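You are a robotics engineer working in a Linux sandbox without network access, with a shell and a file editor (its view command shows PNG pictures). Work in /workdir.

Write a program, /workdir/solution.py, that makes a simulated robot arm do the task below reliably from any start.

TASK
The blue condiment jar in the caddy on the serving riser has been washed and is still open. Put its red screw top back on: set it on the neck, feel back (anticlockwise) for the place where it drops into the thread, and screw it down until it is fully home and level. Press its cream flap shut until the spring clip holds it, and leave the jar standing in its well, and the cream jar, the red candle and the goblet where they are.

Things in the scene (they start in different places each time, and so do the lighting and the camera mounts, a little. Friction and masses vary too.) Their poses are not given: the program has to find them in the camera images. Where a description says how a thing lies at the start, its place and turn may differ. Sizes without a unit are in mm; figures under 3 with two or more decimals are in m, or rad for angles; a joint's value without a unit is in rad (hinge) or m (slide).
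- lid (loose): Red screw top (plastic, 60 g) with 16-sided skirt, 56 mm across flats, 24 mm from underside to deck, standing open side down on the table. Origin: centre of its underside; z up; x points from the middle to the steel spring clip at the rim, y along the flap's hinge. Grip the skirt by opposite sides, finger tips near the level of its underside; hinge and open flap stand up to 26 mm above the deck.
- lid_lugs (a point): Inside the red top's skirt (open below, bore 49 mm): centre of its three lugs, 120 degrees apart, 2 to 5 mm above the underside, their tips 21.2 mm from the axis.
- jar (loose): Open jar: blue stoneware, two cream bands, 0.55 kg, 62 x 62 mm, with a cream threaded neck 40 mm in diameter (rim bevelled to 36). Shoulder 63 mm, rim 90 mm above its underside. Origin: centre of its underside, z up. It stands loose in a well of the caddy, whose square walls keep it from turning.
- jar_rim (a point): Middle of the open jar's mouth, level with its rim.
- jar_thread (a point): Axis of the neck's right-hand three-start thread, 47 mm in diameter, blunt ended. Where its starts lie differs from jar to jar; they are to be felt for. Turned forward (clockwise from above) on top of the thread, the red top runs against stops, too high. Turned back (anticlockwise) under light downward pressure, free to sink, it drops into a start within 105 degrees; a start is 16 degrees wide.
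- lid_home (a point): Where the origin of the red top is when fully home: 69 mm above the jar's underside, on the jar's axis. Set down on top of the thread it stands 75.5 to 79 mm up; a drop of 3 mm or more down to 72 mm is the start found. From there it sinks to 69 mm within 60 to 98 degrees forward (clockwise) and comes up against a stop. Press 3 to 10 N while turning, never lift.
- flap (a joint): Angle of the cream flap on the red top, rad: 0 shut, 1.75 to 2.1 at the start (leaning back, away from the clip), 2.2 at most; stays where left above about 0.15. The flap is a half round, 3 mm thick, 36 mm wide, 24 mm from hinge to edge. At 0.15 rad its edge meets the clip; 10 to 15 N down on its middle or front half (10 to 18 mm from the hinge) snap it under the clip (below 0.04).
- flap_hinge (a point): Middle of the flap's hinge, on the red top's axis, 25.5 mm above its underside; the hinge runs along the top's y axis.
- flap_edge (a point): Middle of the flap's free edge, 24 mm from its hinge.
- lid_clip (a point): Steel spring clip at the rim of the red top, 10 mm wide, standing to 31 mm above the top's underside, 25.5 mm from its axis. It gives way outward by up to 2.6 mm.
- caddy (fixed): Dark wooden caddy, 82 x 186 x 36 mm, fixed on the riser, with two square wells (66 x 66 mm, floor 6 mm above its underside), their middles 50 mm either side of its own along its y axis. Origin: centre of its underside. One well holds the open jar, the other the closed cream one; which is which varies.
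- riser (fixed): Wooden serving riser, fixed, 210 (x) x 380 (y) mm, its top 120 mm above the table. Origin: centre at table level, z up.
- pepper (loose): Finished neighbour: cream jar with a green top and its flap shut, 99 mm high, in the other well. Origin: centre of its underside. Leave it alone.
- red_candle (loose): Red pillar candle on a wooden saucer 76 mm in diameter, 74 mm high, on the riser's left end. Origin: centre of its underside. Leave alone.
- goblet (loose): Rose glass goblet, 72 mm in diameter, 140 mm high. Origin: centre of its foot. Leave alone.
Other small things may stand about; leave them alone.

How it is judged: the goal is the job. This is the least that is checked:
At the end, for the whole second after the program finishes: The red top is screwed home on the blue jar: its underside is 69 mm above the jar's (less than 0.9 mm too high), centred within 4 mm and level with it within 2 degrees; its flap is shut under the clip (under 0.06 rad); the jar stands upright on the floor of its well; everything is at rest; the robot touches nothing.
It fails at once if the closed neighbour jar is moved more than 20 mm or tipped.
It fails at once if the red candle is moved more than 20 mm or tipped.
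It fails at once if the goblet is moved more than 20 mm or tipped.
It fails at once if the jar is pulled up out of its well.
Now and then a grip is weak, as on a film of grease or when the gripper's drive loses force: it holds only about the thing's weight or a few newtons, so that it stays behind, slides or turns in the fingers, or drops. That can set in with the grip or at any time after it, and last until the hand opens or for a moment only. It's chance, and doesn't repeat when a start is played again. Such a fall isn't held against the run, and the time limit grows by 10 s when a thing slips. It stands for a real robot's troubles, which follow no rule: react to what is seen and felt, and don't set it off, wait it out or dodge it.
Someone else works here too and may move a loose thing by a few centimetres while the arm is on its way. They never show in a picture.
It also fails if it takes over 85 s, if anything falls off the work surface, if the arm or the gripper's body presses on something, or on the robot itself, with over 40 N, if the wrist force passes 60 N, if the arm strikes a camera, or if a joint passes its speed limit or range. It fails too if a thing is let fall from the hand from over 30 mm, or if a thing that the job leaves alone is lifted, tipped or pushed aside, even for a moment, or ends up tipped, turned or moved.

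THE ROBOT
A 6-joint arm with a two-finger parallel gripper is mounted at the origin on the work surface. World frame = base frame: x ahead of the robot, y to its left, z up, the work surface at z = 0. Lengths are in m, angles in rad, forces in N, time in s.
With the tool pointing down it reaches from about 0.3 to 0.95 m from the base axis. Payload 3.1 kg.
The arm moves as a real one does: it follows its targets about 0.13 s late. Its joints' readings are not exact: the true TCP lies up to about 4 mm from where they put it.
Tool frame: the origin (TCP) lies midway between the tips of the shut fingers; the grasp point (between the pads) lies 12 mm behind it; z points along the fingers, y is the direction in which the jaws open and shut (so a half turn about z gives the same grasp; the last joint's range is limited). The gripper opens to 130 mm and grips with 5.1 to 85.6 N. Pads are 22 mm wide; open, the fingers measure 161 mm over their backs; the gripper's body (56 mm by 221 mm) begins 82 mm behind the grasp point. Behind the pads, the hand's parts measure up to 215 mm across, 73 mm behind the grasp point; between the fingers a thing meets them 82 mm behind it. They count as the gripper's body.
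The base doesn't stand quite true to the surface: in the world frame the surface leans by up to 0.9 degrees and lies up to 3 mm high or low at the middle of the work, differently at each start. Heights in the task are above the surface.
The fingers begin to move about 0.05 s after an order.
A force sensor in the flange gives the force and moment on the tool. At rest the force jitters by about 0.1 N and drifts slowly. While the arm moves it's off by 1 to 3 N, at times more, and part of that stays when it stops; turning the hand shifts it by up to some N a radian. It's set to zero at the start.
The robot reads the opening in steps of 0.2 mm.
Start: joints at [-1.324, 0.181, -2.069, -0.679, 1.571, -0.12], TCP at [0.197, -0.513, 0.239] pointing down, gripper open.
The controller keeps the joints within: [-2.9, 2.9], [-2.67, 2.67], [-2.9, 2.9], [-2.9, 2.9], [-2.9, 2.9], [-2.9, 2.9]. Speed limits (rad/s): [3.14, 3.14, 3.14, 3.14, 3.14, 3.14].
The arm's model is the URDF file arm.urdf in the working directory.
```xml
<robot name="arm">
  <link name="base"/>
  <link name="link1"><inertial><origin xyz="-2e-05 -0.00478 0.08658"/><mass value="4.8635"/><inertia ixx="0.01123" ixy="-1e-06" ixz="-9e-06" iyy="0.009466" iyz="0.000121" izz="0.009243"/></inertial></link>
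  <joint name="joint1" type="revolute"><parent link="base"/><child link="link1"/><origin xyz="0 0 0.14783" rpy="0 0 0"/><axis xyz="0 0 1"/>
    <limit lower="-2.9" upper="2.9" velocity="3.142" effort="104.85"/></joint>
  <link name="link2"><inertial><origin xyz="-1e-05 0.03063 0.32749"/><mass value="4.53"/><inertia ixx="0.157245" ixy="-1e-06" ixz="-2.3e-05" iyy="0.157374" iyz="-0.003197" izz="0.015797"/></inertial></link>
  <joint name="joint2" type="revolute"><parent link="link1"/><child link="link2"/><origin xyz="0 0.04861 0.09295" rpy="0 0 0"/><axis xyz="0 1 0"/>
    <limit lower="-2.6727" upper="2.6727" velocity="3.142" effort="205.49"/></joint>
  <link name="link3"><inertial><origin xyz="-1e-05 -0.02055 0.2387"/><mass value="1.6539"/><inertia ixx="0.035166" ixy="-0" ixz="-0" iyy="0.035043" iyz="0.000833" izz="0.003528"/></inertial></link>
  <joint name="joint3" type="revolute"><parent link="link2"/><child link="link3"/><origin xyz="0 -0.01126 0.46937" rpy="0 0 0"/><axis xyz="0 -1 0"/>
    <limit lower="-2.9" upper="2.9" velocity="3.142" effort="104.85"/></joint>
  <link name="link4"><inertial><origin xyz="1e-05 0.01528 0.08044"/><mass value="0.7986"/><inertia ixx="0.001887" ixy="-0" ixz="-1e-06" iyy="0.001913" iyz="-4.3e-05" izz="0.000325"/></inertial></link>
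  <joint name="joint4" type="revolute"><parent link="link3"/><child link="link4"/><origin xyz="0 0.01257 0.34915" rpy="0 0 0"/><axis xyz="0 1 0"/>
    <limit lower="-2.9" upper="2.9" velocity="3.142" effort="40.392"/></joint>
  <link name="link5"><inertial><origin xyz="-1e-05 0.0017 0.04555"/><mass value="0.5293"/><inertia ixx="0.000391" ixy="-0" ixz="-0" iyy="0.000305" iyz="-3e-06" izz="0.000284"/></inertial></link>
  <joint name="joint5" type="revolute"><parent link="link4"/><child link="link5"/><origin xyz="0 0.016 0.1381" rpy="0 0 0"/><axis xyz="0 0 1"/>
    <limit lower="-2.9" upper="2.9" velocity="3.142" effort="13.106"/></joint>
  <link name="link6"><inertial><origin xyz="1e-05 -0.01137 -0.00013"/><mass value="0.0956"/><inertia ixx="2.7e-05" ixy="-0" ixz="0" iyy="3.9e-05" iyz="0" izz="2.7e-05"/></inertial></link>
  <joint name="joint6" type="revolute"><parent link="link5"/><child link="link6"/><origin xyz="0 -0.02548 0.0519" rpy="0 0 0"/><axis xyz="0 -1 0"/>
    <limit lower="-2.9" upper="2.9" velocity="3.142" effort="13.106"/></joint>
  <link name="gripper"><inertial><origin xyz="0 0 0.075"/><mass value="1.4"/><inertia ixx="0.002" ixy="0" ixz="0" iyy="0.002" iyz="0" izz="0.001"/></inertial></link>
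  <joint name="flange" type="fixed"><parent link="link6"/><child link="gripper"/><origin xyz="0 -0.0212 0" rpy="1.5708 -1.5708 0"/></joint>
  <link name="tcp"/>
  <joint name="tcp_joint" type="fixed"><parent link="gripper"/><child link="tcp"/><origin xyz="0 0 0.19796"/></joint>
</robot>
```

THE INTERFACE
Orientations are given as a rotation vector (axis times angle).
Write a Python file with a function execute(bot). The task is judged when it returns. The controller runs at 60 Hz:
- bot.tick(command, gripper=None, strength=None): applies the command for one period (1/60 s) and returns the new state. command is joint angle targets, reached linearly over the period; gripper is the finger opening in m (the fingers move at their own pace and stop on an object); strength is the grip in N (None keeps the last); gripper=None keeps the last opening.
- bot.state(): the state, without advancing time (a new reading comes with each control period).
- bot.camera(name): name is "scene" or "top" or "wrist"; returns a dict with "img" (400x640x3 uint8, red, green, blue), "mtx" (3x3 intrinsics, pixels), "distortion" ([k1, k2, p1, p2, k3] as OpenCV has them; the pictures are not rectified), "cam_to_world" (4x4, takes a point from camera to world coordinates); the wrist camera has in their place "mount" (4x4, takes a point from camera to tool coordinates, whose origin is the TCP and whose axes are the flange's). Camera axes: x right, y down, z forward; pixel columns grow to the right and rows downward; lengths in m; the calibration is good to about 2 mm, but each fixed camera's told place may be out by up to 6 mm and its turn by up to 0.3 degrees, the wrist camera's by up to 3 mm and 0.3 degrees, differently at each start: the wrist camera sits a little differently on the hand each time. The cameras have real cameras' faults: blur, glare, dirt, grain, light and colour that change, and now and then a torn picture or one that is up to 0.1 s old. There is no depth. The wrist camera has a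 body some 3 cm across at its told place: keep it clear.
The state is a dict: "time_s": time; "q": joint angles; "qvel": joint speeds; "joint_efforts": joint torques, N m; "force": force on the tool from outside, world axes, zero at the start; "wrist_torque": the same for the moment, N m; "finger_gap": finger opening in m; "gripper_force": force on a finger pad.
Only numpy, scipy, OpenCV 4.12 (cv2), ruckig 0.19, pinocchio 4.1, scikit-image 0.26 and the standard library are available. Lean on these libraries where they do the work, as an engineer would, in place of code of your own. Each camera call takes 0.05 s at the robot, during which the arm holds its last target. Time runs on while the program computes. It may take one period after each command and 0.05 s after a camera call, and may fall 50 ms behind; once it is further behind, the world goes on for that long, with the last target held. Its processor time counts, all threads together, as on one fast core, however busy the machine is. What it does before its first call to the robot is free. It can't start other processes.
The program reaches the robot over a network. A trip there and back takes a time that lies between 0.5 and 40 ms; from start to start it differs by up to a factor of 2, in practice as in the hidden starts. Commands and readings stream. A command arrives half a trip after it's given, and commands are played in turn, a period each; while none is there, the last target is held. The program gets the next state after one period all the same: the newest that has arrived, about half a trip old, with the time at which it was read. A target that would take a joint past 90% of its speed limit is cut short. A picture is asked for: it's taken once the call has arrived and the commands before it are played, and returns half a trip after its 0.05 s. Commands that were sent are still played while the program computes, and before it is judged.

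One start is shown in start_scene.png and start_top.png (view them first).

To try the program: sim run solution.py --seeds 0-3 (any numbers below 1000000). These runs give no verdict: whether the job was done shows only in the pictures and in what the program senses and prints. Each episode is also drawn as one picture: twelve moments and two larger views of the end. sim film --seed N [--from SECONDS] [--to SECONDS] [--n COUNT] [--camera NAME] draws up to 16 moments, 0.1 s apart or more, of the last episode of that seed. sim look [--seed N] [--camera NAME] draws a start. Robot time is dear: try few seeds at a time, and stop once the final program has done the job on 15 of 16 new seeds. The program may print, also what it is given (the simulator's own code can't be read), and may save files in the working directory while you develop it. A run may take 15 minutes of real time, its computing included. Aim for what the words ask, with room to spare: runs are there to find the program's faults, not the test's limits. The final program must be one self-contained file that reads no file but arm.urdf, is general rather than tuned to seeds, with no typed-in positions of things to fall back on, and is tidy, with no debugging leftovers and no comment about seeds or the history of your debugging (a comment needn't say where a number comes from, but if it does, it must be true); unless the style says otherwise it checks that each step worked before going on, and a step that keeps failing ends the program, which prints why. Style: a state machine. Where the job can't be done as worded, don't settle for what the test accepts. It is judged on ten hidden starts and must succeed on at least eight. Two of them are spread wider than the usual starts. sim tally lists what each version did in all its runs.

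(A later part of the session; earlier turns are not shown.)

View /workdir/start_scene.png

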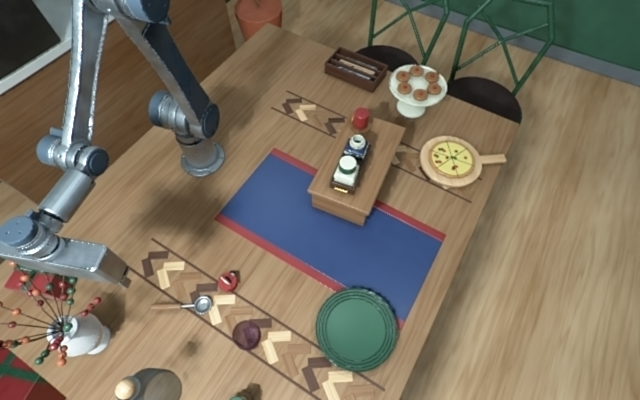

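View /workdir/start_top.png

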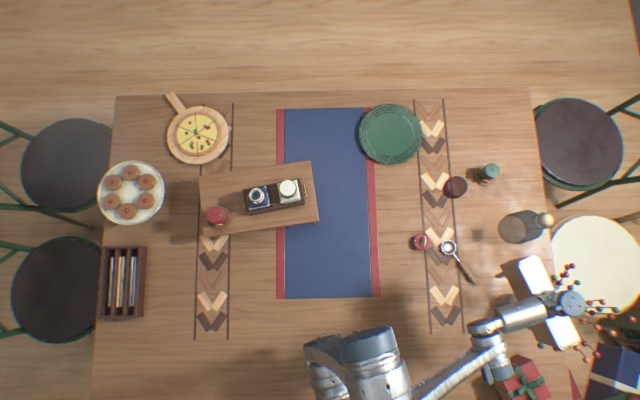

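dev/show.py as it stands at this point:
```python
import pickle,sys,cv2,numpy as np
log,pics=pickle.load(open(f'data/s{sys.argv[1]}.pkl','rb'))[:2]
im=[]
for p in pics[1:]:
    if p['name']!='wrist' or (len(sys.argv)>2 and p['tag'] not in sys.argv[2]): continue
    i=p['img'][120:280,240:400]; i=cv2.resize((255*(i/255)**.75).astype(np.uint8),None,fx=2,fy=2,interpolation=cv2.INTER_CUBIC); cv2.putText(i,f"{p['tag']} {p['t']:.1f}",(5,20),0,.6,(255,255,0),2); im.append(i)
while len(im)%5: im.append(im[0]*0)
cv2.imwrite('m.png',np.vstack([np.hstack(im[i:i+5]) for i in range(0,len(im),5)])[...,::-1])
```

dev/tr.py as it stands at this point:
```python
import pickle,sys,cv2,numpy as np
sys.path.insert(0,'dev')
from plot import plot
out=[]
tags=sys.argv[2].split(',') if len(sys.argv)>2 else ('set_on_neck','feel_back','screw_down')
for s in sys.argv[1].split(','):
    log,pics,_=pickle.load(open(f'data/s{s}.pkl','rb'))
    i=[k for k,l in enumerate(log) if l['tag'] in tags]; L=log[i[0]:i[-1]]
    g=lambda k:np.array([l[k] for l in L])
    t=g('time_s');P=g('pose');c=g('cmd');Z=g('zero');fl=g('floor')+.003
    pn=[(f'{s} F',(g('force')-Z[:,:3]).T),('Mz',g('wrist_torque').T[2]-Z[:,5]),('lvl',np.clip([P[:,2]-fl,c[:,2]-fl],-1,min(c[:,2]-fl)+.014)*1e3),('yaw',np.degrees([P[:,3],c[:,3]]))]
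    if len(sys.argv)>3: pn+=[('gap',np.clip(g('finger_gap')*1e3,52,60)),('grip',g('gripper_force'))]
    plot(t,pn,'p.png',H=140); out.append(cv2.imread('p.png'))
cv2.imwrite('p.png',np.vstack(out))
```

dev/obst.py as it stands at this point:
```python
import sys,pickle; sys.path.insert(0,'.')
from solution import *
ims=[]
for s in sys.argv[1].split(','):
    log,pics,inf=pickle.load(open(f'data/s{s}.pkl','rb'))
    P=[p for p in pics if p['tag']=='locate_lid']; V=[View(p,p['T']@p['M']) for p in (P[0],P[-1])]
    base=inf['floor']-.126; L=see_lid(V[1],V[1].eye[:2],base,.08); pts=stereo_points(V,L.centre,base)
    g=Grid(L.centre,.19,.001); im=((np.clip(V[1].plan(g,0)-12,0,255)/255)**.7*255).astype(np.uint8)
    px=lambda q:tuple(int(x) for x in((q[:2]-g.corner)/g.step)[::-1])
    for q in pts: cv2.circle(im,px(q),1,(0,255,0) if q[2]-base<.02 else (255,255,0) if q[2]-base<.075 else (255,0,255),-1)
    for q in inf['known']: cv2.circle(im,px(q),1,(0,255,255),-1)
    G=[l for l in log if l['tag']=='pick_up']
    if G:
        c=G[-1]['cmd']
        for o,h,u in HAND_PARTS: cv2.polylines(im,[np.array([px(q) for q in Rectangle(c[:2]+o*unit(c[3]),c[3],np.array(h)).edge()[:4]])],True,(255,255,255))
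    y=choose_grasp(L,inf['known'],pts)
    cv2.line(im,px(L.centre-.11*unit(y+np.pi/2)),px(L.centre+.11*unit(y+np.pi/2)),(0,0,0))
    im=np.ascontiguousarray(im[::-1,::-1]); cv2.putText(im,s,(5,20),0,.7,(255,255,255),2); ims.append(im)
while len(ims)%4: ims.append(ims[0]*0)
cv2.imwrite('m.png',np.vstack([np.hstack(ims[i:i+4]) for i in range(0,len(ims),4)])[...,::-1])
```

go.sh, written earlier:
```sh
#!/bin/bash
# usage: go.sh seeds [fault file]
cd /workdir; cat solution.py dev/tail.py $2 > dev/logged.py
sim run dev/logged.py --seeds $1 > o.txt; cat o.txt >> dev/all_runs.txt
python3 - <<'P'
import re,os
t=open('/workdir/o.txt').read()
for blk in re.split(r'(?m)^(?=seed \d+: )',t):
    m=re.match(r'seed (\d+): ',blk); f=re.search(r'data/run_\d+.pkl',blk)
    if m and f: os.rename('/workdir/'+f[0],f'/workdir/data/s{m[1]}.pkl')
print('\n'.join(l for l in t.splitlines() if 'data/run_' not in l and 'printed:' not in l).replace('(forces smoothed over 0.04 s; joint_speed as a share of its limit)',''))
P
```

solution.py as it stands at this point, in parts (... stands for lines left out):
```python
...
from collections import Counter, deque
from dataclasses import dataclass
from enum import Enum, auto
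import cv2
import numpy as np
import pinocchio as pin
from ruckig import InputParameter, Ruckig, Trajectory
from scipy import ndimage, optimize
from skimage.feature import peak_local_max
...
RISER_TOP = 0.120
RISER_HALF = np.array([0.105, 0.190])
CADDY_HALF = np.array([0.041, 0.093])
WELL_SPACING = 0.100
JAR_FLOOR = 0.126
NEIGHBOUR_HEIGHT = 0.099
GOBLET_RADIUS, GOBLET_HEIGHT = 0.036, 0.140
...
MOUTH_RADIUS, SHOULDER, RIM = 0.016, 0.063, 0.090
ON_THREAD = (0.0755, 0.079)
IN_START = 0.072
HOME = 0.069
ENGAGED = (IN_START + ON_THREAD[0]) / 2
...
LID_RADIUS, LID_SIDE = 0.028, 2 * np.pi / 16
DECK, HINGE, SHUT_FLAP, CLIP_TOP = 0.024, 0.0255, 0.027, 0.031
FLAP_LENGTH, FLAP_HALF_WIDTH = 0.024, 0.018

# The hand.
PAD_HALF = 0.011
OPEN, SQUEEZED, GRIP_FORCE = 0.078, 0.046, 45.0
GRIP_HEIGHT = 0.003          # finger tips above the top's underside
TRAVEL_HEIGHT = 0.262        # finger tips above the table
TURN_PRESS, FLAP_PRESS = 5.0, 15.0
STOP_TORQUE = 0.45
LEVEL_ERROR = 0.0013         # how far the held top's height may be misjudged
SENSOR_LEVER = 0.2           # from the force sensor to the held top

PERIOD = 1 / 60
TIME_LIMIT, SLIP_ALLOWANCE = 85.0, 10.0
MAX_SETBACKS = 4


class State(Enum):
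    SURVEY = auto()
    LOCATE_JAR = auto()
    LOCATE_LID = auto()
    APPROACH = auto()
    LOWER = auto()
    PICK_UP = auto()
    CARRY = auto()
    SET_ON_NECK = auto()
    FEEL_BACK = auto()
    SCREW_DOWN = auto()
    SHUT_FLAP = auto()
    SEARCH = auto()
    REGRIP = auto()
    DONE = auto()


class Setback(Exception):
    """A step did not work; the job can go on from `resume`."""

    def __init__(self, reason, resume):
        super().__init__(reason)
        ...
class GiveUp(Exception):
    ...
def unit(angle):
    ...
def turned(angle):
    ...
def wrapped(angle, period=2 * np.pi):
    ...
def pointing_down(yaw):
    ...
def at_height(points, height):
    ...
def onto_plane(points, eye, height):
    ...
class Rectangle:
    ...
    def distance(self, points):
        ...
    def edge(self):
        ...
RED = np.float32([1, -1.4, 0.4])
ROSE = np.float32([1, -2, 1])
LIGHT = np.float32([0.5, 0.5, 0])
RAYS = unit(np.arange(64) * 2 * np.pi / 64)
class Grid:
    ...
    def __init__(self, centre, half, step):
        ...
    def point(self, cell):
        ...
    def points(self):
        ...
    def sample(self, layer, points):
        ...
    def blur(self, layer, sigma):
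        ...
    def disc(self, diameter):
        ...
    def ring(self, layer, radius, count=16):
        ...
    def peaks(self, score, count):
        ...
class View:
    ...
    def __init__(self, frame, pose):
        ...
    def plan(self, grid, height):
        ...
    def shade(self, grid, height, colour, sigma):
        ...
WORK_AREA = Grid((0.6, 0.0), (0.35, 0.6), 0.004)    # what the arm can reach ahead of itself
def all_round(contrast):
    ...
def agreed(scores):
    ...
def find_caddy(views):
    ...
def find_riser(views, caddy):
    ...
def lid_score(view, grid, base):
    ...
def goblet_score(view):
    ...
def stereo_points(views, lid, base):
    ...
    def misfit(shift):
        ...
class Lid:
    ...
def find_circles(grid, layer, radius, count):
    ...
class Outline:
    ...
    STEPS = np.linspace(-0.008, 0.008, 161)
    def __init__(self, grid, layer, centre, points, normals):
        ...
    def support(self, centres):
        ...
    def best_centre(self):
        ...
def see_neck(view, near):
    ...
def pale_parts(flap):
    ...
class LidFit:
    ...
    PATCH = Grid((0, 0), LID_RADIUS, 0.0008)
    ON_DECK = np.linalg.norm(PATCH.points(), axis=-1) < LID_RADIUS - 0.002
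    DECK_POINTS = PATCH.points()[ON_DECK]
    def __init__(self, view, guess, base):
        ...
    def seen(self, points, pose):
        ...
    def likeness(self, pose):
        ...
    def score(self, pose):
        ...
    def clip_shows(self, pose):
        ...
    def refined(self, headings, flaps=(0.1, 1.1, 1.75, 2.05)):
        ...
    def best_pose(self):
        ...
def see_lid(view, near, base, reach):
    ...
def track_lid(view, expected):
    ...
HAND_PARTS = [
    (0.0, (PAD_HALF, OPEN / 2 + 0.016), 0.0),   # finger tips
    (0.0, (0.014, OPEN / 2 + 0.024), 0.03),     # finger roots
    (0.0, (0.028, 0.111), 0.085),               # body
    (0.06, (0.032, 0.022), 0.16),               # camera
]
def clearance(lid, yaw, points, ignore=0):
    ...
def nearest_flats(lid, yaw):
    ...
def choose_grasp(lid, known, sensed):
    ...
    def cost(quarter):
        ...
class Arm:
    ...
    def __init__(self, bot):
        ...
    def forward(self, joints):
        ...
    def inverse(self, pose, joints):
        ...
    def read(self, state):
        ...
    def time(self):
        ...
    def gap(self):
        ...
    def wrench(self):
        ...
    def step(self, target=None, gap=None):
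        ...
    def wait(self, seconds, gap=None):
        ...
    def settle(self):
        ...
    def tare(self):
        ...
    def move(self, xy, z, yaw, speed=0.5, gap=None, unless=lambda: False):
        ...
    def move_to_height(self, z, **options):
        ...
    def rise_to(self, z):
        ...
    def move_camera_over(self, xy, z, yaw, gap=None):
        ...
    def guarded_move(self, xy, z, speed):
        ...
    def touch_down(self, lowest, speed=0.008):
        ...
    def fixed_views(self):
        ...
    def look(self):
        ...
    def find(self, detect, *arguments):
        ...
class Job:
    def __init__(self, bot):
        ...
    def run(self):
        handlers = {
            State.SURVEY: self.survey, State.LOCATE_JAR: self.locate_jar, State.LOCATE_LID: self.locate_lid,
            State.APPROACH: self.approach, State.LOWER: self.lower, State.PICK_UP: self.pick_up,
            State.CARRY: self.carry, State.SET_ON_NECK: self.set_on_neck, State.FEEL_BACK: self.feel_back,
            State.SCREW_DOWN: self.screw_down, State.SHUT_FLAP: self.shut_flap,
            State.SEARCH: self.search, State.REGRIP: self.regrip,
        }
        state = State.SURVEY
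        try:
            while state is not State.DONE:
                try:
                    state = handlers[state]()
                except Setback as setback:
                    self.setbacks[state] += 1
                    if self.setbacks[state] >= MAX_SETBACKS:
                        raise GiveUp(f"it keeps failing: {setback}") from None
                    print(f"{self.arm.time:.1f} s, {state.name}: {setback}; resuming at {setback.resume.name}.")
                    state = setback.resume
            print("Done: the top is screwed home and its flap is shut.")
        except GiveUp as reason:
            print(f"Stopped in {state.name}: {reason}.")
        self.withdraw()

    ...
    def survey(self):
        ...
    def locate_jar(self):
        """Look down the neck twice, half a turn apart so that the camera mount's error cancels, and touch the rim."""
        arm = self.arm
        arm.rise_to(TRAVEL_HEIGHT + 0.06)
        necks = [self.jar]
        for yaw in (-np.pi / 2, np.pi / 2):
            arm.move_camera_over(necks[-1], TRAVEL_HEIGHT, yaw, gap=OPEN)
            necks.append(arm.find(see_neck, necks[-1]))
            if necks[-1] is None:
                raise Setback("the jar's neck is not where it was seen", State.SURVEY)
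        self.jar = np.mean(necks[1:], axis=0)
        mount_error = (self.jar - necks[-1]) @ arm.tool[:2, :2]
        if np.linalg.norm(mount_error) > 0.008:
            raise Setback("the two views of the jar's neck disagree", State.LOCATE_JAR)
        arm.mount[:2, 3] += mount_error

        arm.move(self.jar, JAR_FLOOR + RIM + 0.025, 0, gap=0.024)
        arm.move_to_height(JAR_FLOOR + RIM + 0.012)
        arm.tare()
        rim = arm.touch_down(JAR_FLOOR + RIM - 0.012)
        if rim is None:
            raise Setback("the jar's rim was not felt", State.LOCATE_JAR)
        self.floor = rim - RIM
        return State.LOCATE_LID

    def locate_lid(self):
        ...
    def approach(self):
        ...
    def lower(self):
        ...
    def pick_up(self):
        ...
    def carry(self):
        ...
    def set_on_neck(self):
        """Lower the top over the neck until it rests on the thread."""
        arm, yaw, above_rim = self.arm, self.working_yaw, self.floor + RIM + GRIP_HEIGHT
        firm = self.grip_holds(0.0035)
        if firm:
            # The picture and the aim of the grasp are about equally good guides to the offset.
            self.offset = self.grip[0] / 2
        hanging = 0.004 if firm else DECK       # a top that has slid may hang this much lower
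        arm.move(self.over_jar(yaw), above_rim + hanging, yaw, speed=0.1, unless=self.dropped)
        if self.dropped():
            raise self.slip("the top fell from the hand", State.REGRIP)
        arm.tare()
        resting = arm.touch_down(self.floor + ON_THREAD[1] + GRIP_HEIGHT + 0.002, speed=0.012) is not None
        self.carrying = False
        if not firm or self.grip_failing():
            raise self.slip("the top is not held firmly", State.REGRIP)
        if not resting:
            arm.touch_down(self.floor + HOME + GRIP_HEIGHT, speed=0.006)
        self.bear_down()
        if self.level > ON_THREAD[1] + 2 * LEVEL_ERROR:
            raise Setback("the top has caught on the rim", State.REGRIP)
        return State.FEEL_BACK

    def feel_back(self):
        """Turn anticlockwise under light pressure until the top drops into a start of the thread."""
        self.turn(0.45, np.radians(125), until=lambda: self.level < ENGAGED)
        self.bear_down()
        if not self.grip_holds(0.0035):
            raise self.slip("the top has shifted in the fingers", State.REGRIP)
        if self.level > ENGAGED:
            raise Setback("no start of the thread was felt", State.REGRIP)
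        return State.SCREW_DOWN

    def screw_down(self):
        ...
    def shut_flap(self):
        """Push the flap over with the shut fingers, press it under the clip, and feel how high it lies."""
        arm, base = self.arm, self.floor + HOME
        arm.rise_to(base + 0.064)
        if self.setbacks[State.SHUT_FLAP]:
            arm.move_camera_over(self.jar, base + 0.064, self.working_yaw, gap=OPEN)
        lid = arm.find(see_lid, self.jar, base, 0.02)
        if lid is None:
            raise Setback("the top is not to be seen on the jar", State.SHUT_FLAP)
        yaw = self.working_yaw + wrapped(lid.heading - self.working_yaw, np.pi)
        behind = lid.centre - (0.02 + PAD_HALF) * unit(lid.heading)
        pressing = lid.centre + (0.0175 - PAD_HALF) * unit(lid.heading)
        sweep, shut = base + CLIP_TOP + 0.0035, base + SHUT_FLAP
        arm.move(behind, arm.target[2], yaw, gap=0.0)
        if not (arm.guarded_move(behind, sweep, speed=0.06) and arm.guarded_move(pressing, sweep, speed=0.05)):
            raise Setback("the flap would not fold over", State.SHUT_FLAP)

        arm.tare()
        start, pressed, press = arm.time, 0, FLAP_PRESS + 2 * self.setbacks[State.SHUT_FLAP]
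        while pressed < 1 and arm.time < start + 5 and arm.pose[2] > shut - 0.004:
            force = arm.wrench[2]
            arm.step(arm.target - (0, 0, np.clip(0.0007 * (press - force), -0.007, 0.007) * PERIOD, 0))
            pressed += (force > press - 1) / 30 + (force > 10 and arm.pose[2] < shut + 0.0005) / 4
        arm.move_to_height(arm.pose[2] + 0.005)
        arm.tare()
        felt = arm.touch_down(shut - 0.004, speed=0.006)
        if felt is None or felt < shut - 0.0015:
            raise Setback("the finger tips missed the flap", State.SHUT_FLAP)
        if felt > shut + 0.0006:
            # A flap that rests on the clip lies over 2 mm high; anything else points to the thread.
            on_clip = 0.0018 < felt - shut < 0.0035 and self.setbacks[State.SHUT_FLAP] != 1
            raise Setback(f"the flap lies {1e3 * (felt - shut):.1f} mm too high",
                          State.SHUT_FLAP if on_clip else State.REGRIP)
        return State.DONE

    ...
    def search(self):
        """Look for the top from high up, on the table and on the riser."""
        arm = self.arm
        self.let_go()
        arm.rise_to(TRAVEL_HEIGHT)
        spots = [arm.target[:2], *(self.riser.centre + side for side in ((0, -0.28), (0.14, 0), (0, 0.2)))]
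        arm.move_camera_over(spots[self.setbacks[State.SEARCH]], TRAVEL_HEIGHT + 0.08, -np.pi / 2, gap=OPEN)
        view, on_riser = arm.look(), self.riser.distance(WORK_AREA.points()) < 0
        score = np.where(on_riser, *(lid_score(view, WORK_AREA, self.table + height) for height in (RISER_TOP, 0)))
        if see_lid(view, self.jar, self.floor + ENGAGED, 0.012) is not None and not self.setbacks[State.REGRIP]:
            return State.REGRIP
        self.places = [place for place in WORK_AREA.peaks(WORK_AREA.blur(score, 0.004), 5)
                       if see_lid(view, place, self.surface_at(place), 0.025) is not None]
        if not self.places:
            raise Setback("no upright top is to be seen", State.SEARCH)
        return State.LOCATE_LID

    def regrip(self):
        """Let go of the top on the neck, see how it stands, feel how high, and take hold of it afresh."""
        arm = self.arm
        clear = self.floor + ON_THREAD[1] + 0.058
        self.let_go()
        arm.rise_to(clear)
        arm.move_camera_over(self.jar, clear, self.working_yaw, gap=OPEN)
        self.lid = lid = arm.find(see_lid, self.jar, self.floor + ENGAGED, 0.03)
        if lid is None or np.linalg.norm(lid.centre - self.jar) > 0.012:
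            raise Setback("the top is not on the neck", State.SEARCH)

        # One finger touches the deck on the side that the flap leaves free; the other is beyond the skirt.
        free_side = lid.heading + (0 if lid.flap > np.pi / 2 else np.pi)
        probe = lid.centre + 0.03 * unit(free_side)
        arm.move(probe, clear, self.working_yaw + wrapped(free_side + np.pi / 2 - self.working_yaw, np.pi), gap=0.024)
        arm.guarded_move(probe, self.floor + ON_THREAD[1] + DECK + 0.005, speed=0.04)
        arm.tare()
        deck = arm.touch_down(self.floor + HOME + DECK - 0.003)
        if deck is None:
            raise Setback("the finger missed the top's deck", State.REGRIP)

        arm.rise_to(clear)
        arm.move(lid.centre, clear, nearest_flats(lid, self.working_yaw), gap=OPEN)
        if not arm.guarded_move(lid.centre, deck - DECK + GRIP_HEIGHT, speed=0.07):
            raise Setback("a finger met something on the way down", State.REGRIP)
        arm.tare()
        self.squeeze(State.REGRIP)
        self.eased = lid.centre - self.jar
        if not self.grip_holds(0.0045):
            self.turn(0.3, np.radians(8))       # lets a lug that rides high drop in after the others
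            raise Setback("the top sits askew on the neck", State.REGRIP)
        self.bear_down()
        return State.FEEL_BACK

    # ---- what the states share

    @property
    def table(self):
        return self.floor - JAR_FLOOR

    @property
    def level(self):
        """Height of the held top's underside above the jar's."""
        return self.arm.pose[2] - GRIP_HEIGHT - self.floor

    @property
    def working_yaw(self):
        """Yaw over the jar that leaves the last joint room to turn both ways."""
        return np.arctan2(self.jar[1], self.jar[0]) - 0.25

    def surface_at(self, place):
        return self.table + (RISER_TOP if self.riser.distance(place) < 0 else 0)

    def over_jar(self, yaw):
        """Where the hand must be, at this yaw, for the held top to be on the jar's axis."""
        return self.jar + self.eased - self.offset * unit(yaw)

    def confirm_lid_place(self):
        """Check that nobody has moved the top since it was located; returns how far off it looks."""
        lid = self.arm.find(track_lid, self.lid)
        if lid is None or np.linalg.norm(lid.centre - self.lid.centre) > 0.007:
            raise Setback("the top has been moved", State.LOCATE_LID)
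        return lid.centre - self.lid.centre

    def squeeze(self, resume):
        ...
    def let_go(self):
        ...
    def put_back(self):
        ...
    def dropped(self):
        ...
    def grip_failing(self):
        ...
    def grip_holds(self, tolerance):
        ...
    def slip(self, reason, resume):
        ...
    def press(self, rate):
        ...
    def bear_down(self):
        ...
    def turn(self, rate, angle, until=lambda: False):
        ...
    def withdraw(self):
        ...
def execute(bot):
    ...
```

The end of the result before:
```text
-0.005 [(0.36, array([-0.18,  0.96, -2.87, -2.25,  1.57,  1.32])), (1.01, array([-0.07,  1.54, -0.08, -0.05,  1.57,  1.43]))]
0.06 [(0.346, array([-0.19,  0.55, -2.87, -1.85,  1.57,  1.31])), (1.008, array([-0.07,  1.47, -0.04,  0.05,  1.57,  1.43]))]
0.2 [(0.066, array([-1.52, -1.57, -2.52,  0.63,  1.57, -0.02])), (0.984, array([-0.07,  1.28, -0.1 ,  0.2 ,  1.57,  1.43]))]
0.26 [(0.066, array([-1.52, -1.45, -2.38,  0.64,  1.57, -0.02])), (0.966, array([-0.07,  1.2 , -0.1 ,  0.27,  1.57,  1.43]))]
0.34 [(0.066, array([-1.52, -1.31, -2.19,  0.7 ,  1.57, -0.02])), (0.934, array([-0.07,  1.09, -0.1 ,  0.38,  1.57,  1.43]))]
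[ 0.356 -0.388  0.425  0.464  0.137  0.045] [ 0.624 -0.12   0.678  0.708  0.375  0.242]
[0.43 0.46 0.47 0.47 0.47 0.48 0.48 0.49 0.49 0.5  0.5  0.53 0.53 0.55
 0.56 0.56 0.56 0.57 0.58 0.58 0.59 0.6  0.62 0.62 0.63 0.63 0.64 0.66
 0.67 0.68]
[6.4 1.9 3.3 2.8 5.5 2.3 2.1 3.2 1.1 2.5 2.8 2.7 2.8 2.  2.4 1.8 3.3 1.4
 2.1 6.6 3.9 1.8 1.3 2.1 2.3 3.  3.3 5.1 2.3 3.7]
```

```bash
cd /workdir; cat > dev/f_base.py <<'E'
_S={}
_tick=_Bot.tick
def _t2(s,*a,**k):
    st=_tick(s,*a,**k)
    if _S.get('spoof'): st=dict(st,gripper_force=45.)
    return st
_Bot.tick=_t2
def _FAULT(b,g,st):
    a=b.job.arm
    if 't' not in _S and _when(b,a): _S['t']=a.time; _S['spoof']=1; print('   inject',_KIND,'at %.1f'%a.time,a.pose.round(3))
    if 't' in _S and not _S.get('done'):
        if g is not None and g>.06: _S.update(done=1,spoof=0); return g,st
        if a.time<_S['t']+_DUR: return _GAP,_STR
        _S['done']=1; return SQUEEZED,st
    return g,st
E
mk(){ (cat dev/f_base.py; echo "_KIND,_DUR,_GAP,_STR='$1',$2,$3,$4"; echo "_when=lambda b,a: $5") > dev/f_$1.py; }
mk behind 0.8 .058 45 "b.tag=='pick_up' and b.job.carrying"
mk lift 0.25 .060 45 "b.tag=='carry' and a.pose[2]>.09"
mk slide 1.2 .0575 45 "b.tag=='feel_back' and a.time>b.t0+.1"
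mk turn 99 None 5.1 "b.tag=='screw_down' and a.time>b.t0+1"
mk hover 0.3 .060 45 "b.tag=='set_on_neck' and a.time>b.t0+.2"
F='survey|locate_lid  |drawn|lower  |carry  |locate_jar|^1 run'
dev/go.sh 34 dev/f_behind.py | grep -v -E "$F"; dev/go.sh 35 dev/f_lift.py | grep -v -E "$F"; dev/go.sh 36 dev/f_slide.py | grep -v -E "$F"; dev/go.sh 37 dev/f_turn.py | grep -v -E "$F"; dev/go.sh 38 dev/f_hover.py | grep -v -E "$F"
```

```text
seed 34: ran (58.63 s, 0.33 s of it while the program computed)
  peaks : {'wrist_N': 14.31, 'joint_speed': 0.72}
       15.9 approach    lid [ 0.5257 -0.358 ] flap 1.96 yaw -174 off 0 clear 29 24 
       inject behind at 20.4 [ 5.260e-01 -3.580e-01 -1.000e-03 -3.043e+00]
       21.8 pick_up     base -0.9 gap None grips NOT HELD
    21.8 s, PICK_UP: the top did not come up firmly with the hand; resuming at LOCATE_LID.
       27.8 approach    lid [ 0.526 -0.357] flap 1.98 yaw -16 off -0 clear 29 20 
       33.0 pick_up     base -1.0 gap 0.05586 grips (1.0 0.5 56)
       39.5 set_on_neck lvl 76.07 (0.8 0.2 56)
       44.5 feel_back   lvl 71.91 F 1.8..8.8 turn 73 Mz 0.13 eased [0.2 0. ] (0.7 0.5 56)
       48.8 screw_down  lvl 69.22 F 3.3..6.9 turn -89 Mz 0.65 eased [-0.9  0. ] (1.2 0.3 55)
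       56.4 shut_flap   lvl 27.08 Fmax 13.0 
    Done: the top is screwed home and its flap is shut.
seed 35: ran (57.09 s, 0.33 s of it while the program computed)
  peaks : {'wrist_N': 13.53, 'joint_speed': 0.72}; upsets: ['lid was moved 22 mm at 11.2 s']
       15.6 approach    lid [ 0.4492 -0.3379] flap 2.03 yaw -46 off -0 clear 75 28 
       21.0 pick_up     base -2.5 gap 0.05586 grips (2.3 -0.2 11)
       inject lift at 21.6 [ 0.448 -0.339  0.093 -0.803]
    22.3 s, CARRY: the grip failed while lifting; resuming at LOCATE_LID.
       26.7 approach    lid [ 0.4239 -0.3565] flap 2.14 yaw -66 off 0 clear 53 44 
       32.2 pick_up     base -2.7 gap 0.05586 grips (2.6 0.1 32)
       38.5 set_on_neck lvl 76.81 (2.3 0.0 35)
       42.7 feel_back   lvl 71.60 F 1.1..9.2 turn 45 Mz 0.13 eased [1.  0.1] (2.3 -0.1 33)
       47.2 screw_down  lvl 68.83 F 3.6..6.5 turn -90 Mz 0.61 eased [-0.   0.2] (2.8 0.0 32)
       54.8 shut_flap   lvl 26.91 Fmax 12.2 
    Done: the top is screwed home and its flap is shut.
seed 36: ran (57.92 s, 0.25 s of it while the program computed)
  peaks : {'wrist_N': 13.25, 'joint_speed': 0.72}
       13.8 approach    lid [ 0.5057 -0.281 ] flap 1.96 yaw -99 off -0 clear 83 39 
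       18.5 pick_up     base 2.8 gap 0.05586 grips (1.3 0.5 -80)
       23.8 set_on_neck lvl 77.87 (1.2 0.5 -81)
       inject slide at 23.9 [ 0.609 -0.027  0.206 -0.288]
       25.5 feel_back   lvl 72.67 F 1.3..4.4 turn 5 Mz 0.05 eased [-0.2  0. ] (0.6 0.4 -85)
       28.2 screw_down  lvl 70.83 F 2.9..6.2 turn -59 Mz 0.73 eased [-0.3  0. ] (0.5 0.2 -84)
    28.2 s, SCREW_DOWN: the top stopped 1.8 mm too high; resuming at REGRIP.
       37.8 regrip      lvl 75.48 (1.6 0.1 -145)
       43.7 feel_back   lvl 71.83 F 2.5..9.8 turn 82 Mz 0.14 eased [0.5 0.3] (1.4 0.3 -144)
       47.9 screw_down  lvl 69.03 F 2.5..6.4 turn -85 Mz 0.56 eased [-0.5  0.1] (1.6 0.1 -144)
       55.6 shut_flap   lvl 27.17 Fmax 12.0 
    Done: the top is screwed home and its flap is shut.
seed 37: ran (66.53 s, 0.26 s of it while the program computed)
  peaks : {'wrist_N': 13.67, 'joint_speed': 0.72}
       14.8 approach    lid [ 0.4157 -0.1671] flap 1.89 yaw -94 off -0 clear 38 44 
       19.2 pick_up     base 4.8 gap 0.05586 grips (1.6 1.1 80)
       24.8 set_on_neck lvl 77.95 (1.7 0.6 81)
       26.9 feel_back   lvl 71.72 F 2.3..4.1 turn 6 Mz 0.06 eased [-0.3  0. ] (2.0 0.5 80)
       inject turn at 27.9 [ 0.483  0.089  0.197 -0.356]
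       33.9 screw_down  lvl 66.71 F 1.5..6.7 turn -119 Mz 0.15 eased [-1.4  0.1] 
    33.9 s, SCREW_DOWN: the top slid up between the fingers; resuming at REGRIP.
       45.1 regrip      lvl 69.20 NOT HELD
    45.1 s, REGRIP: the grip has failed; resuming at REGRIP.
       55.8 regrip      lvl 69.14 (1.3 0.5 -12)
       56.0 feel_back   lvl 69.14 eased [-0.4  1.2] (1.4 0.6 -11)
       57.0 screw_down  lvl 69.14 F 3.2..6.8 turn -3 Mz 0.54 eased [-0.6  0.7] (1.4 0.5 -11)
       64.2 shut_flap   lvl 26.93 Fmax 12.6 
    Done: the top is screwed home and its flap is shut.
seed 38: ran (69.48 s, 0.27 s of it while the program computed)
  peaks : {'wrist_N': 13.01, 'joint_speed': 0.73}; upsets: ['lid was moved 34 mm at 10.7 s']
       16.1 approach    lid [ 0.5845 -0.3654] flap 1.93 yaw 109 off -0 clear 8 6 
       20.6 pick_up     base 4.8 gap 0.05586 grips (-1.2 0.9 -79)
       inject hover at 23.6 [ 0.491 -0.072  0.262 -0.394]
       24.3 set_on_neck lvl 133.14 NOT HELD
    24.3 s, SET_ON_NECK: the top fell from the hand; resuming at REGRIP.
       31.8 regrip      lvl 82.91 (3.4 1.5 -84)
       37.2 feel_back   lvl 76.27 F 0.8..10.3 turn 60 Mz 0.51 eased [-1.6  3.5] (3.1 2.0 -84)
    37.2 s, FEEL_BACK: no start of the thread was felt; resuming at REGRIP.
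       46.8 regrip      lvl 76.22 (1.9 1.2 -34)
       47.3 feel_back   lvl 76.06 F 5.2..8.7 turn 2 Mz 0.51 eased [-1.   4.7] (2.1 1.5 -33)
    47.3 s, FEEL_BACK: no start of the thread was felt; resuming at REGRIP.
       56.7 regrip      lvl 76.45 (2.1 1.3 -34)
       57.1 feel_back   lvl 76.33 F 5.7..9.1 turn 1 Mz 0.59 eased [-1.3  4.9] (2.4 1.2 -35)
    57.1 s, FEEL_BACK: no start of the thread was felt; resuming at REGRIP.
       66.5 regrip      lvl 76.48 (1.9 1.3 -34)
       66.9 feel_back   lvl 76.37 F 5.8..8.9 turn 0 Mz 0.61 eased [-1.2  4.8] (2.1 1.3 -33)
    Stopped in FEEL_BACK: it keeps failing: no start of the thread was felt.
```

```bash
cd /workdir; python3 dev/show.py 38 set_on_neck,regrip,feel_back; python3 dev/tr.py 37,38 regrip g; python3 dev/obst.py 38,30,34,33 >/dev/null; cp m.png m2.png;  python3 dev/show.py 38 set_on_neck,regrip,feel_back
```

View /workdir/m.png

View /workdir/p.png

View /workdir/m2.png

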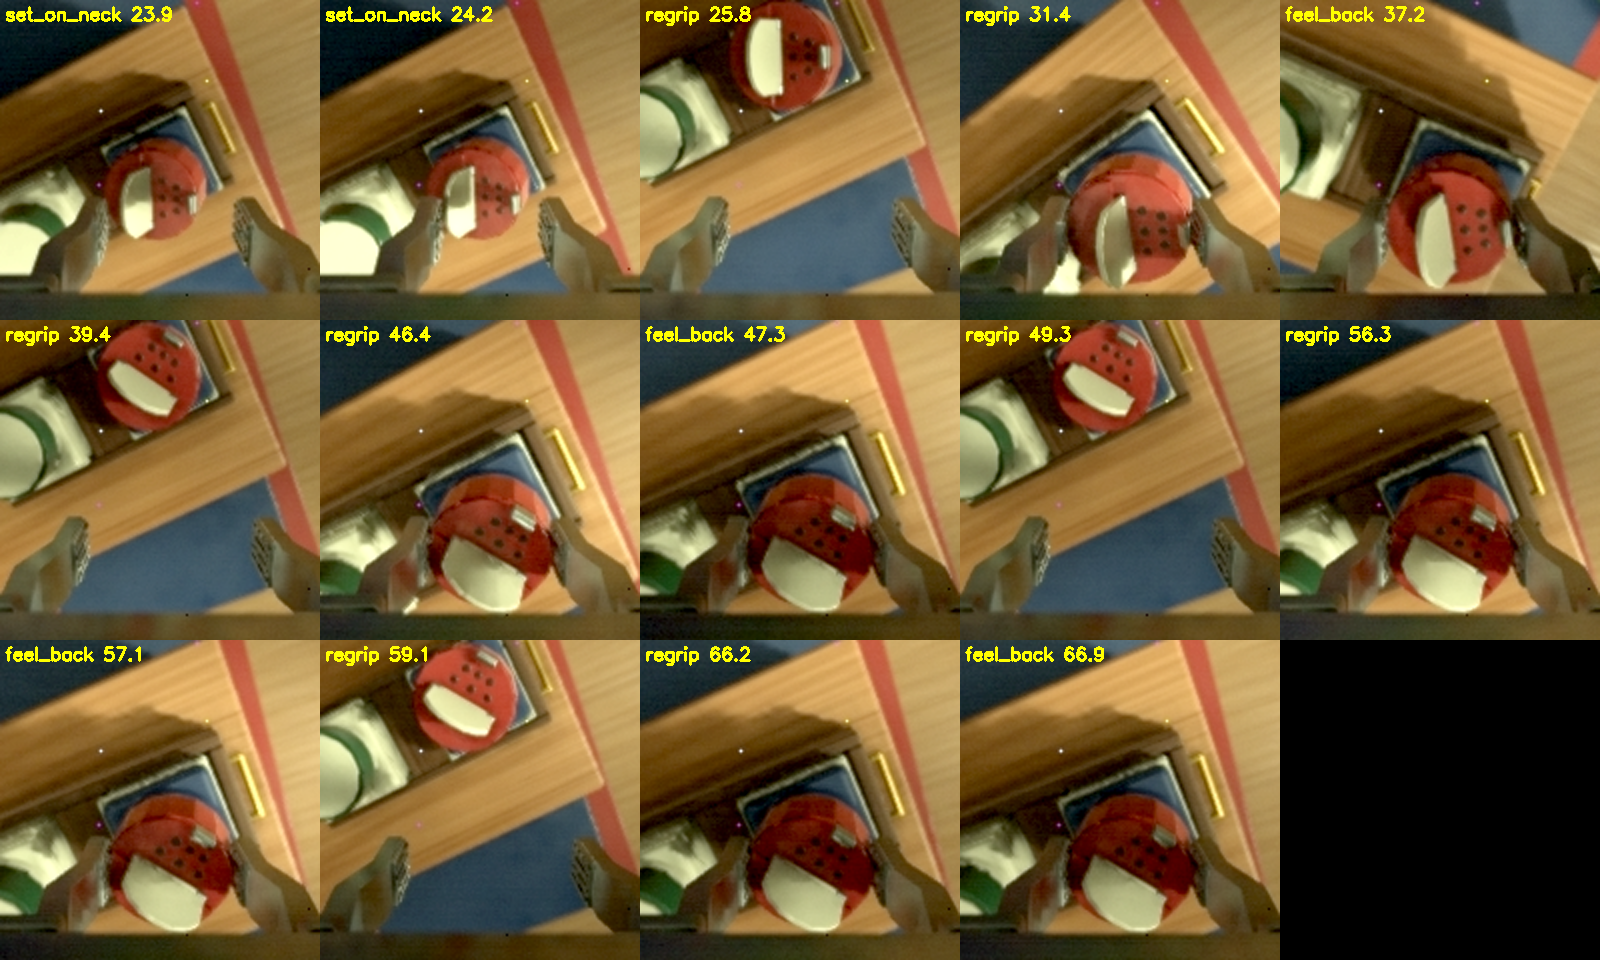

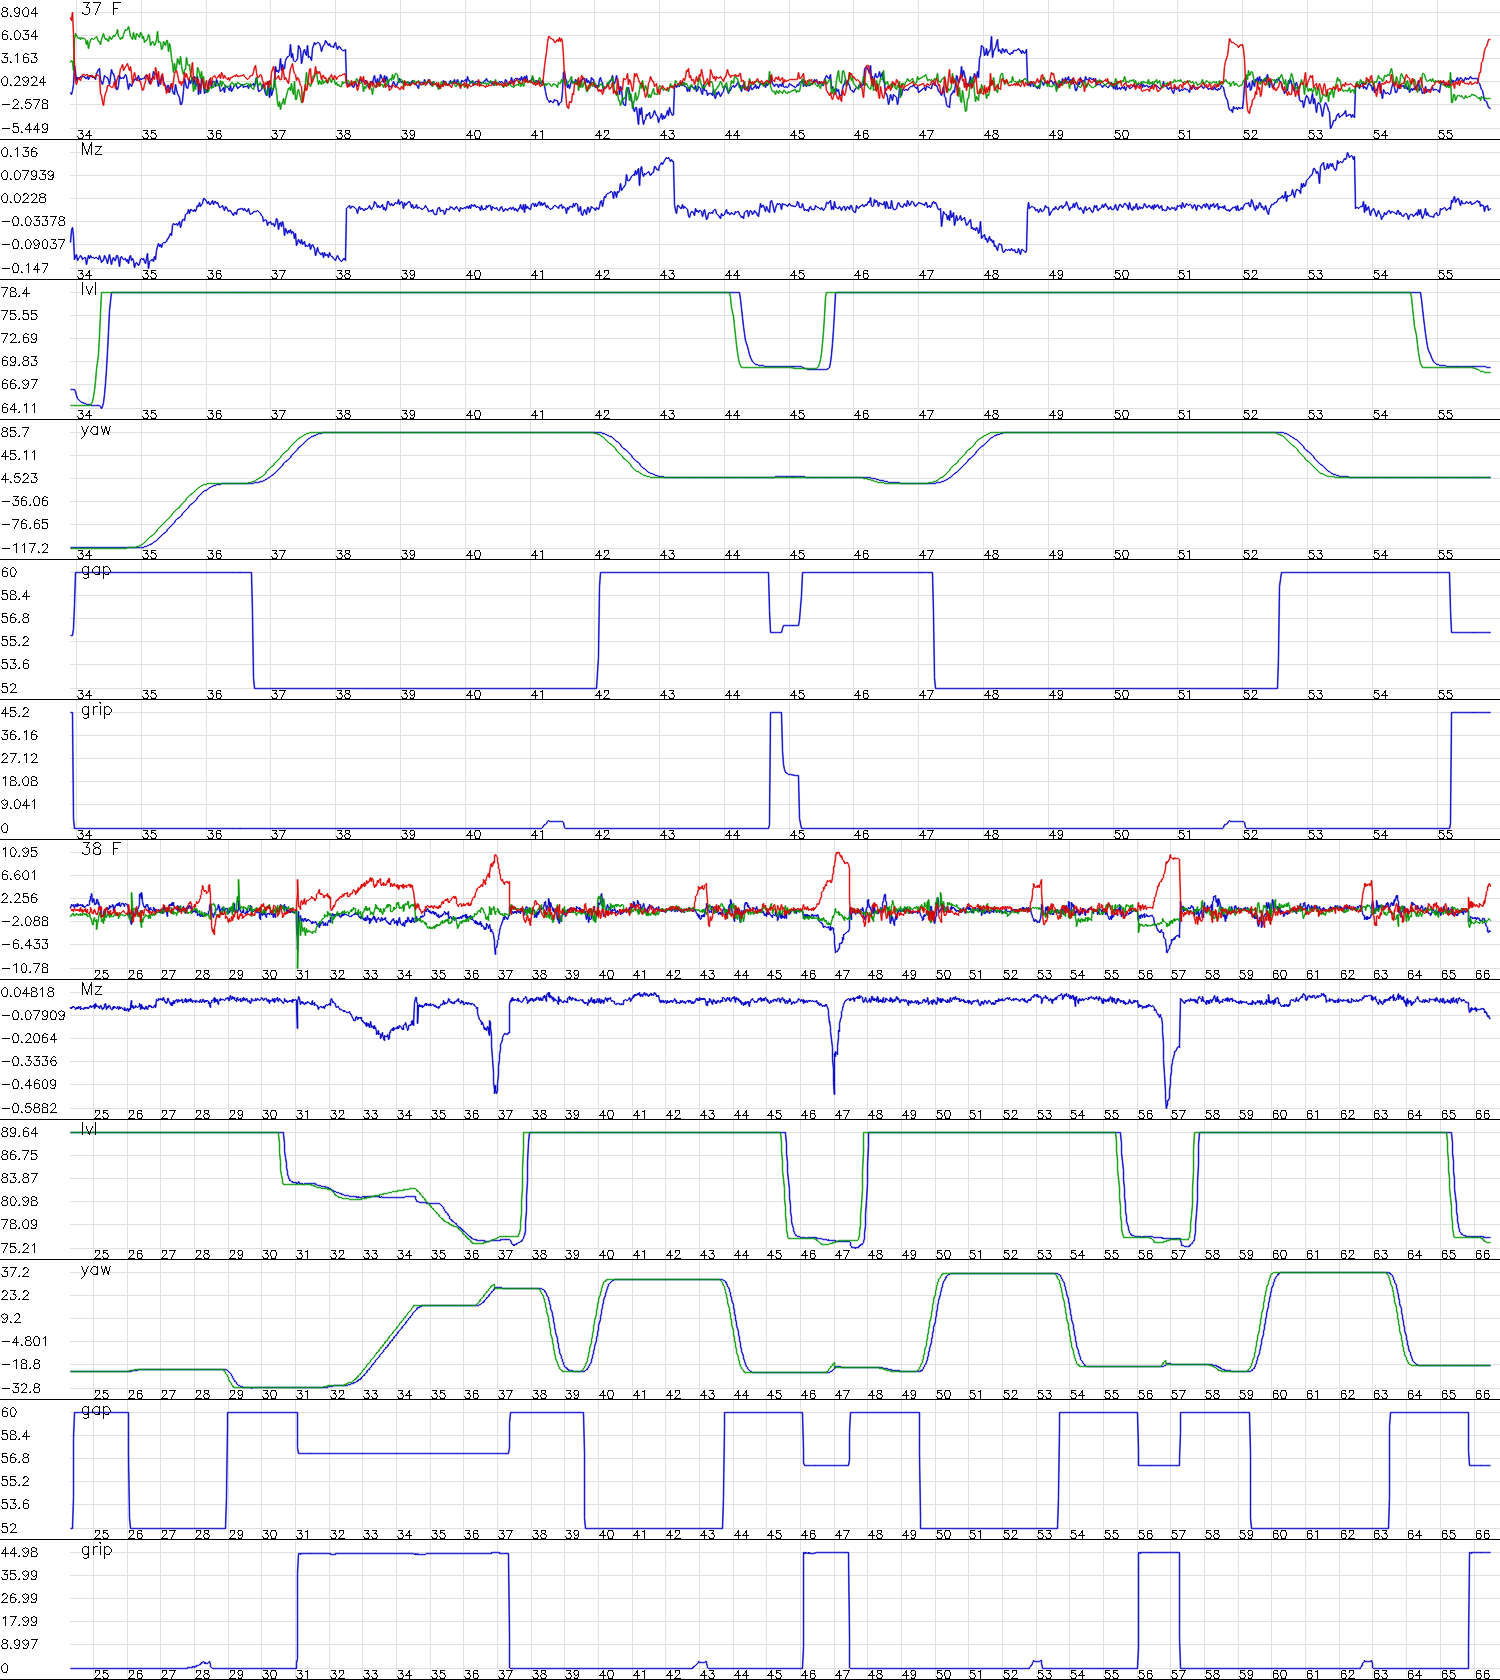

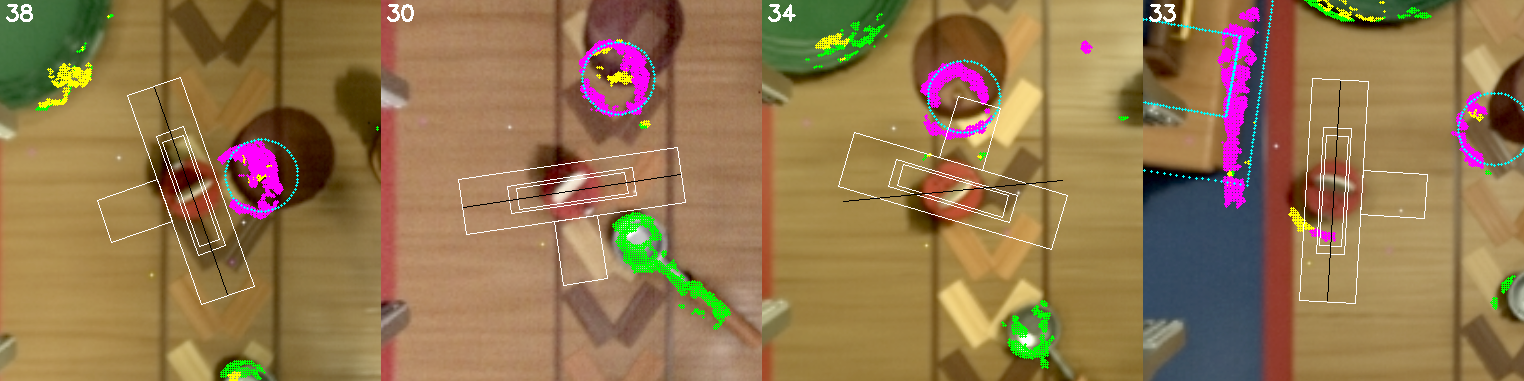

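```bash
cd /workdir; python3 - <<'E'
s=open('solution.py').read()
def rep(a,b):
    global s
    assert s.count(a)==1,(s.count(a),a); s=s.replace(a,b)
rep("    REGRIP = auto()\n","    REGRIP = auto()\n    STRAIGHTEN = auto()\n")
rep("State.REGRIP: self.regrip,\n","State.REGRIP: self.regrip, State.STRAIGHTEN: self.straighten,\n")
rep('''        arm = self.arm
        clear = self.floor + ON_THREAD[1] + 0.058
        self.let_go()
        arm.rise_to(clear)
        arm.move_camera_over(self.jar, clear, self.working_yaw, gap=OPEN)
        self.lid = lid = arm.find(see_lid, self.jar, self.floor + ENGAGED, 0.03)
        if lid is None or np.linalg.norm(lid.centre - self.jar) > 0.012:
            raise Setback("the top is not on the neck", State.SEARCH)
''','''        arm, lid = self.arm, self.look_on_neck()
        clear = arm.target[2]
        if np.linalg.norm(lid.centre - self.jar) > 0.0035:
            raise Setback("the top leans on the neck", State.STRAIGHTEN)
''')
rep('''        if not self.grip_holds(0.0045):
            self.turn(0.3, np.radians(8))       # lets a lug that rides high drop in after the others
            raise Setback("the top sits askew on the neck", State.REGRIP)
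        self.bear_down()
        return State.FEEL_BACK
''','''        if not self.grip_holds(0.0045):
            raise Setback("the top does not sit firmly and squarely in the fingers", State.REGRIP)
        self.bear_down()
        return State.FEEL_BACK

    def straighten(self):
        """Level a leaning top by gripping it across the lean, ease it off the neck and set it down again."""
        arm, lid = self.arm, self.look_on_neck()
        lean = lid.centre - self.jar
        across = np.arctan2(lean[1], lean[0]) + np.pi / 2
        yaw = nearest_flats(lid, self.working_yaw + wrapped(across - self.working_yaw, np.pi))
        arm.move(self.jar + lean / 2, arm.target[2], yaw)
        if not arm.guarded_move(arm.target[:2], self.floor + ON_THREAD[1] + GRIP_HEIGHT, speed=0.06):
            raise Setback("a finger met something on the way down", State.STRAIGHTEN)
        arm.tare()
        self.squeeze(State.STRAIGHTEN)
        above_rim = self.floor + RIM + GRIP_HEIGHT + 0.004
        if not arm.move_to_height(above_rim, speed=0.012, unless=lambda: arm.wrench[2] < -MAX_PULL):
            # It is held by the thread, so it is the jar that has moved in its well.
            arm.move_to_height(arm.pose[2] - 0.001)
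            self.jar = lid.centre
            return State.REGRIP
        arm.move(self.jar, above_rim, yaw - 1.5 * LID_SIDE)     # away from the place where it caught
        arm.tare()
        if arm.touch_down(self.floor + HOME, speed=0.01) is None:
            raise Setback("the top was not felt to come down on the neck", State.REGRIP)
        return State.REGRIP
''')
rep('''    def confirm_lid_place(self):''','''    def look_on_neck(self):
        """Let go, and look straight down on the top as it stands on the jar."""
        arm, clear = self.arm, self.floor + ON_THREAD[1] + 0.058
        self.let_go()
        arm.rise_to(clear)
        arm.move_camera_over(self.jar, clear, self.working_yaw, gap=OPEN)
        lid = arm.find(see_lid, self.jar, self.floor + ENGAGED, 0.03)
        if lid is None or np.linalg.norm(lid.centre - self.jar) > 0.015:
            raise Setback("the top is not on the neck", State.SEARCH)
        self.lid = lid
        return lid

    def confirm_lid_place(self):''')
rep('''        self.turn(0.45, np.radians(125), until=lambda: self.level < ENGAGED)
''','''        blocked = self.turn(0.45, np.radians(125), until=lambda: self.level < ENGAGED)
''')
rep('''raise Setback("no start of the thread was felt", State.REGRIP)''','''raise Setback("no start of the thread was felt", State.STRAIGHTEN if blocked else State.REGRIP)''')
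rep('''raise Setback("the top has caught on the rim", State.REGRIP)''','''raise Setback("the top has caught on the rim", State.REGRIP)''')
rep("STOP_TORQUE = 0.45\n","STOP_TORQUE = 0.45\nMAX_PULL = 4.5               # less than the jar's weight\n")
rep('''        if self.setbacks[State.SHUT_FLAP]:
            arm.move_camera_over(self.jar, base + 0.064, self.working_yaw, gap=OPEN)
        lid = arm.find(see_lid, self.jar, base, 0.02)
''','''        lid = self.look_on_neck() if self.setbacks[State.SHUT_FLAP] else arm.find(see_lid, self.jar, base, 0.02)
''')
open('solution.py','w').write(s)
E
F='survey|locate_lid  |drawn|lower  |carry  |locate_jar|^. run'
dev/go.sh 38-40 dev/f_hover.py | grep -v -E "$F"
```

```text
seed 38: ran (36.24 s, 2.67 s of it while the program computed)
  peaks : {'wrist_N': 6.68, 'joint_speed': 0.73}; upsets: ['lid was moved 34 mm at 10.8 s']
       16.2 approach    lid [ 0.5843 -0.3654] flap 1.92 yaw 109 off -0 clear 8 7 
       20.7 pick_up     base 4.9 gap 0.05586 grips (-1.2 1.0 -79)
       inject hover at 23.7 [ 0.491 -0.072  0.262 -0.397]
       24.4 set_on_neck lvl 133.14 NOT HELD
    24.4 s, SET_ON_NECK: the top fell from the hand; resuming at REGRIP.
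       26.4 regrip      lvl 134.00 
    26.4 s, REGRIP: the top is not on the neck; resuming at SEARCH.
       28.1 search       
    28.1 s, SEARCH: no upright top is to be seen; resuming at SEARCH.
       30.0 search       
    30.0 s, SEARCH: no upright top is to be seen; resuming at SEARCH.
       32.1 search       
    32.1 s, SEARCH: no upright top is to be seen; resuming at SEARCH.
       33.7 search       
    Stopped in SEARCH: it keeps failing: no upright top is to be seen.
seed 39: ran (50.48 s, 0.2 s of it while the program computed)
  peaks : {'wrist_N': 14.43, 'joint_speed': 0.72}
       14.3 approach    lid [ 0.5326 -0.3056] flap 2.09 yaw -71 off 0 clear 39 32 
       19.9 pick_up     base -4.4 gap 0.05586 grips (2.3 0.1 -32)
       inject hover at 22.7 [ 0.628  0.07   0.264 -0.14 ]
       23.1 set_on_neck lvl 126.11 (2.3 0.0 -33)
    23.1 s, SET_ON_NECK: the top fell from the hand; resuming at REGRIP.
       32.1 regrip      lvl 77.40 (1.2 0.1 -34)
       35.0 feel_back   lvl 71.64 F 1.9..8.6 turn 28 Mz 0.12 eased [-0.8 -0.4] (1.2 0.2 -34)
       39.5 screw_down  lvl 69.05 F 2.9..7.8 turn -88 Mz 0.58 eased [-1.1 -0.4] (1.4 0.3 -33)
       48.2 shut_flap   lvl 26.73 Fmax 12.3 
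    Done: the top is screwed home and its flap is shut.
seed 40: ran (34.08 s, 2.34 s of it while the program computed)
  peaks : {'wrist_N': 6.49, 'joint_speed': 0.73}
       14.5 approach    lid [ 0.3974 -0.3194] flap 2.11 yaw -66 off -0 clear 66 42 
       18.8 pick_up     base 5.7 gap 0.05586 grips (3.2 0.1 58)
       inject hover at 21.8 [0.495 0.154 0.261 0.051]
       22.4 set_on_neck lvl 133.03 NOT HELD
    22.4 s, SET_ON_NECK: the top fell from the hand; resuming at REGRIP.
       24.1 regrip      lvl 133.96 
    24.1 s, REGRIP: the top is not on the neck; resuming at SEARCH.
       25.8 search       
    25.8 s, SEARCH: no upright top is to be seen; resuming at SEARCH.
       27.7 search       
    27.7 s, SEARCH: no upright top is to be seen; resuming at SEARCH.
       29.5 search       
    29.5 s, SEARCH: no upright top is to be seen; resuming at SEARCH.
       31.4 search       
    Stopped in SEARCH: it keeps failing: no upright top is to be seen.
```

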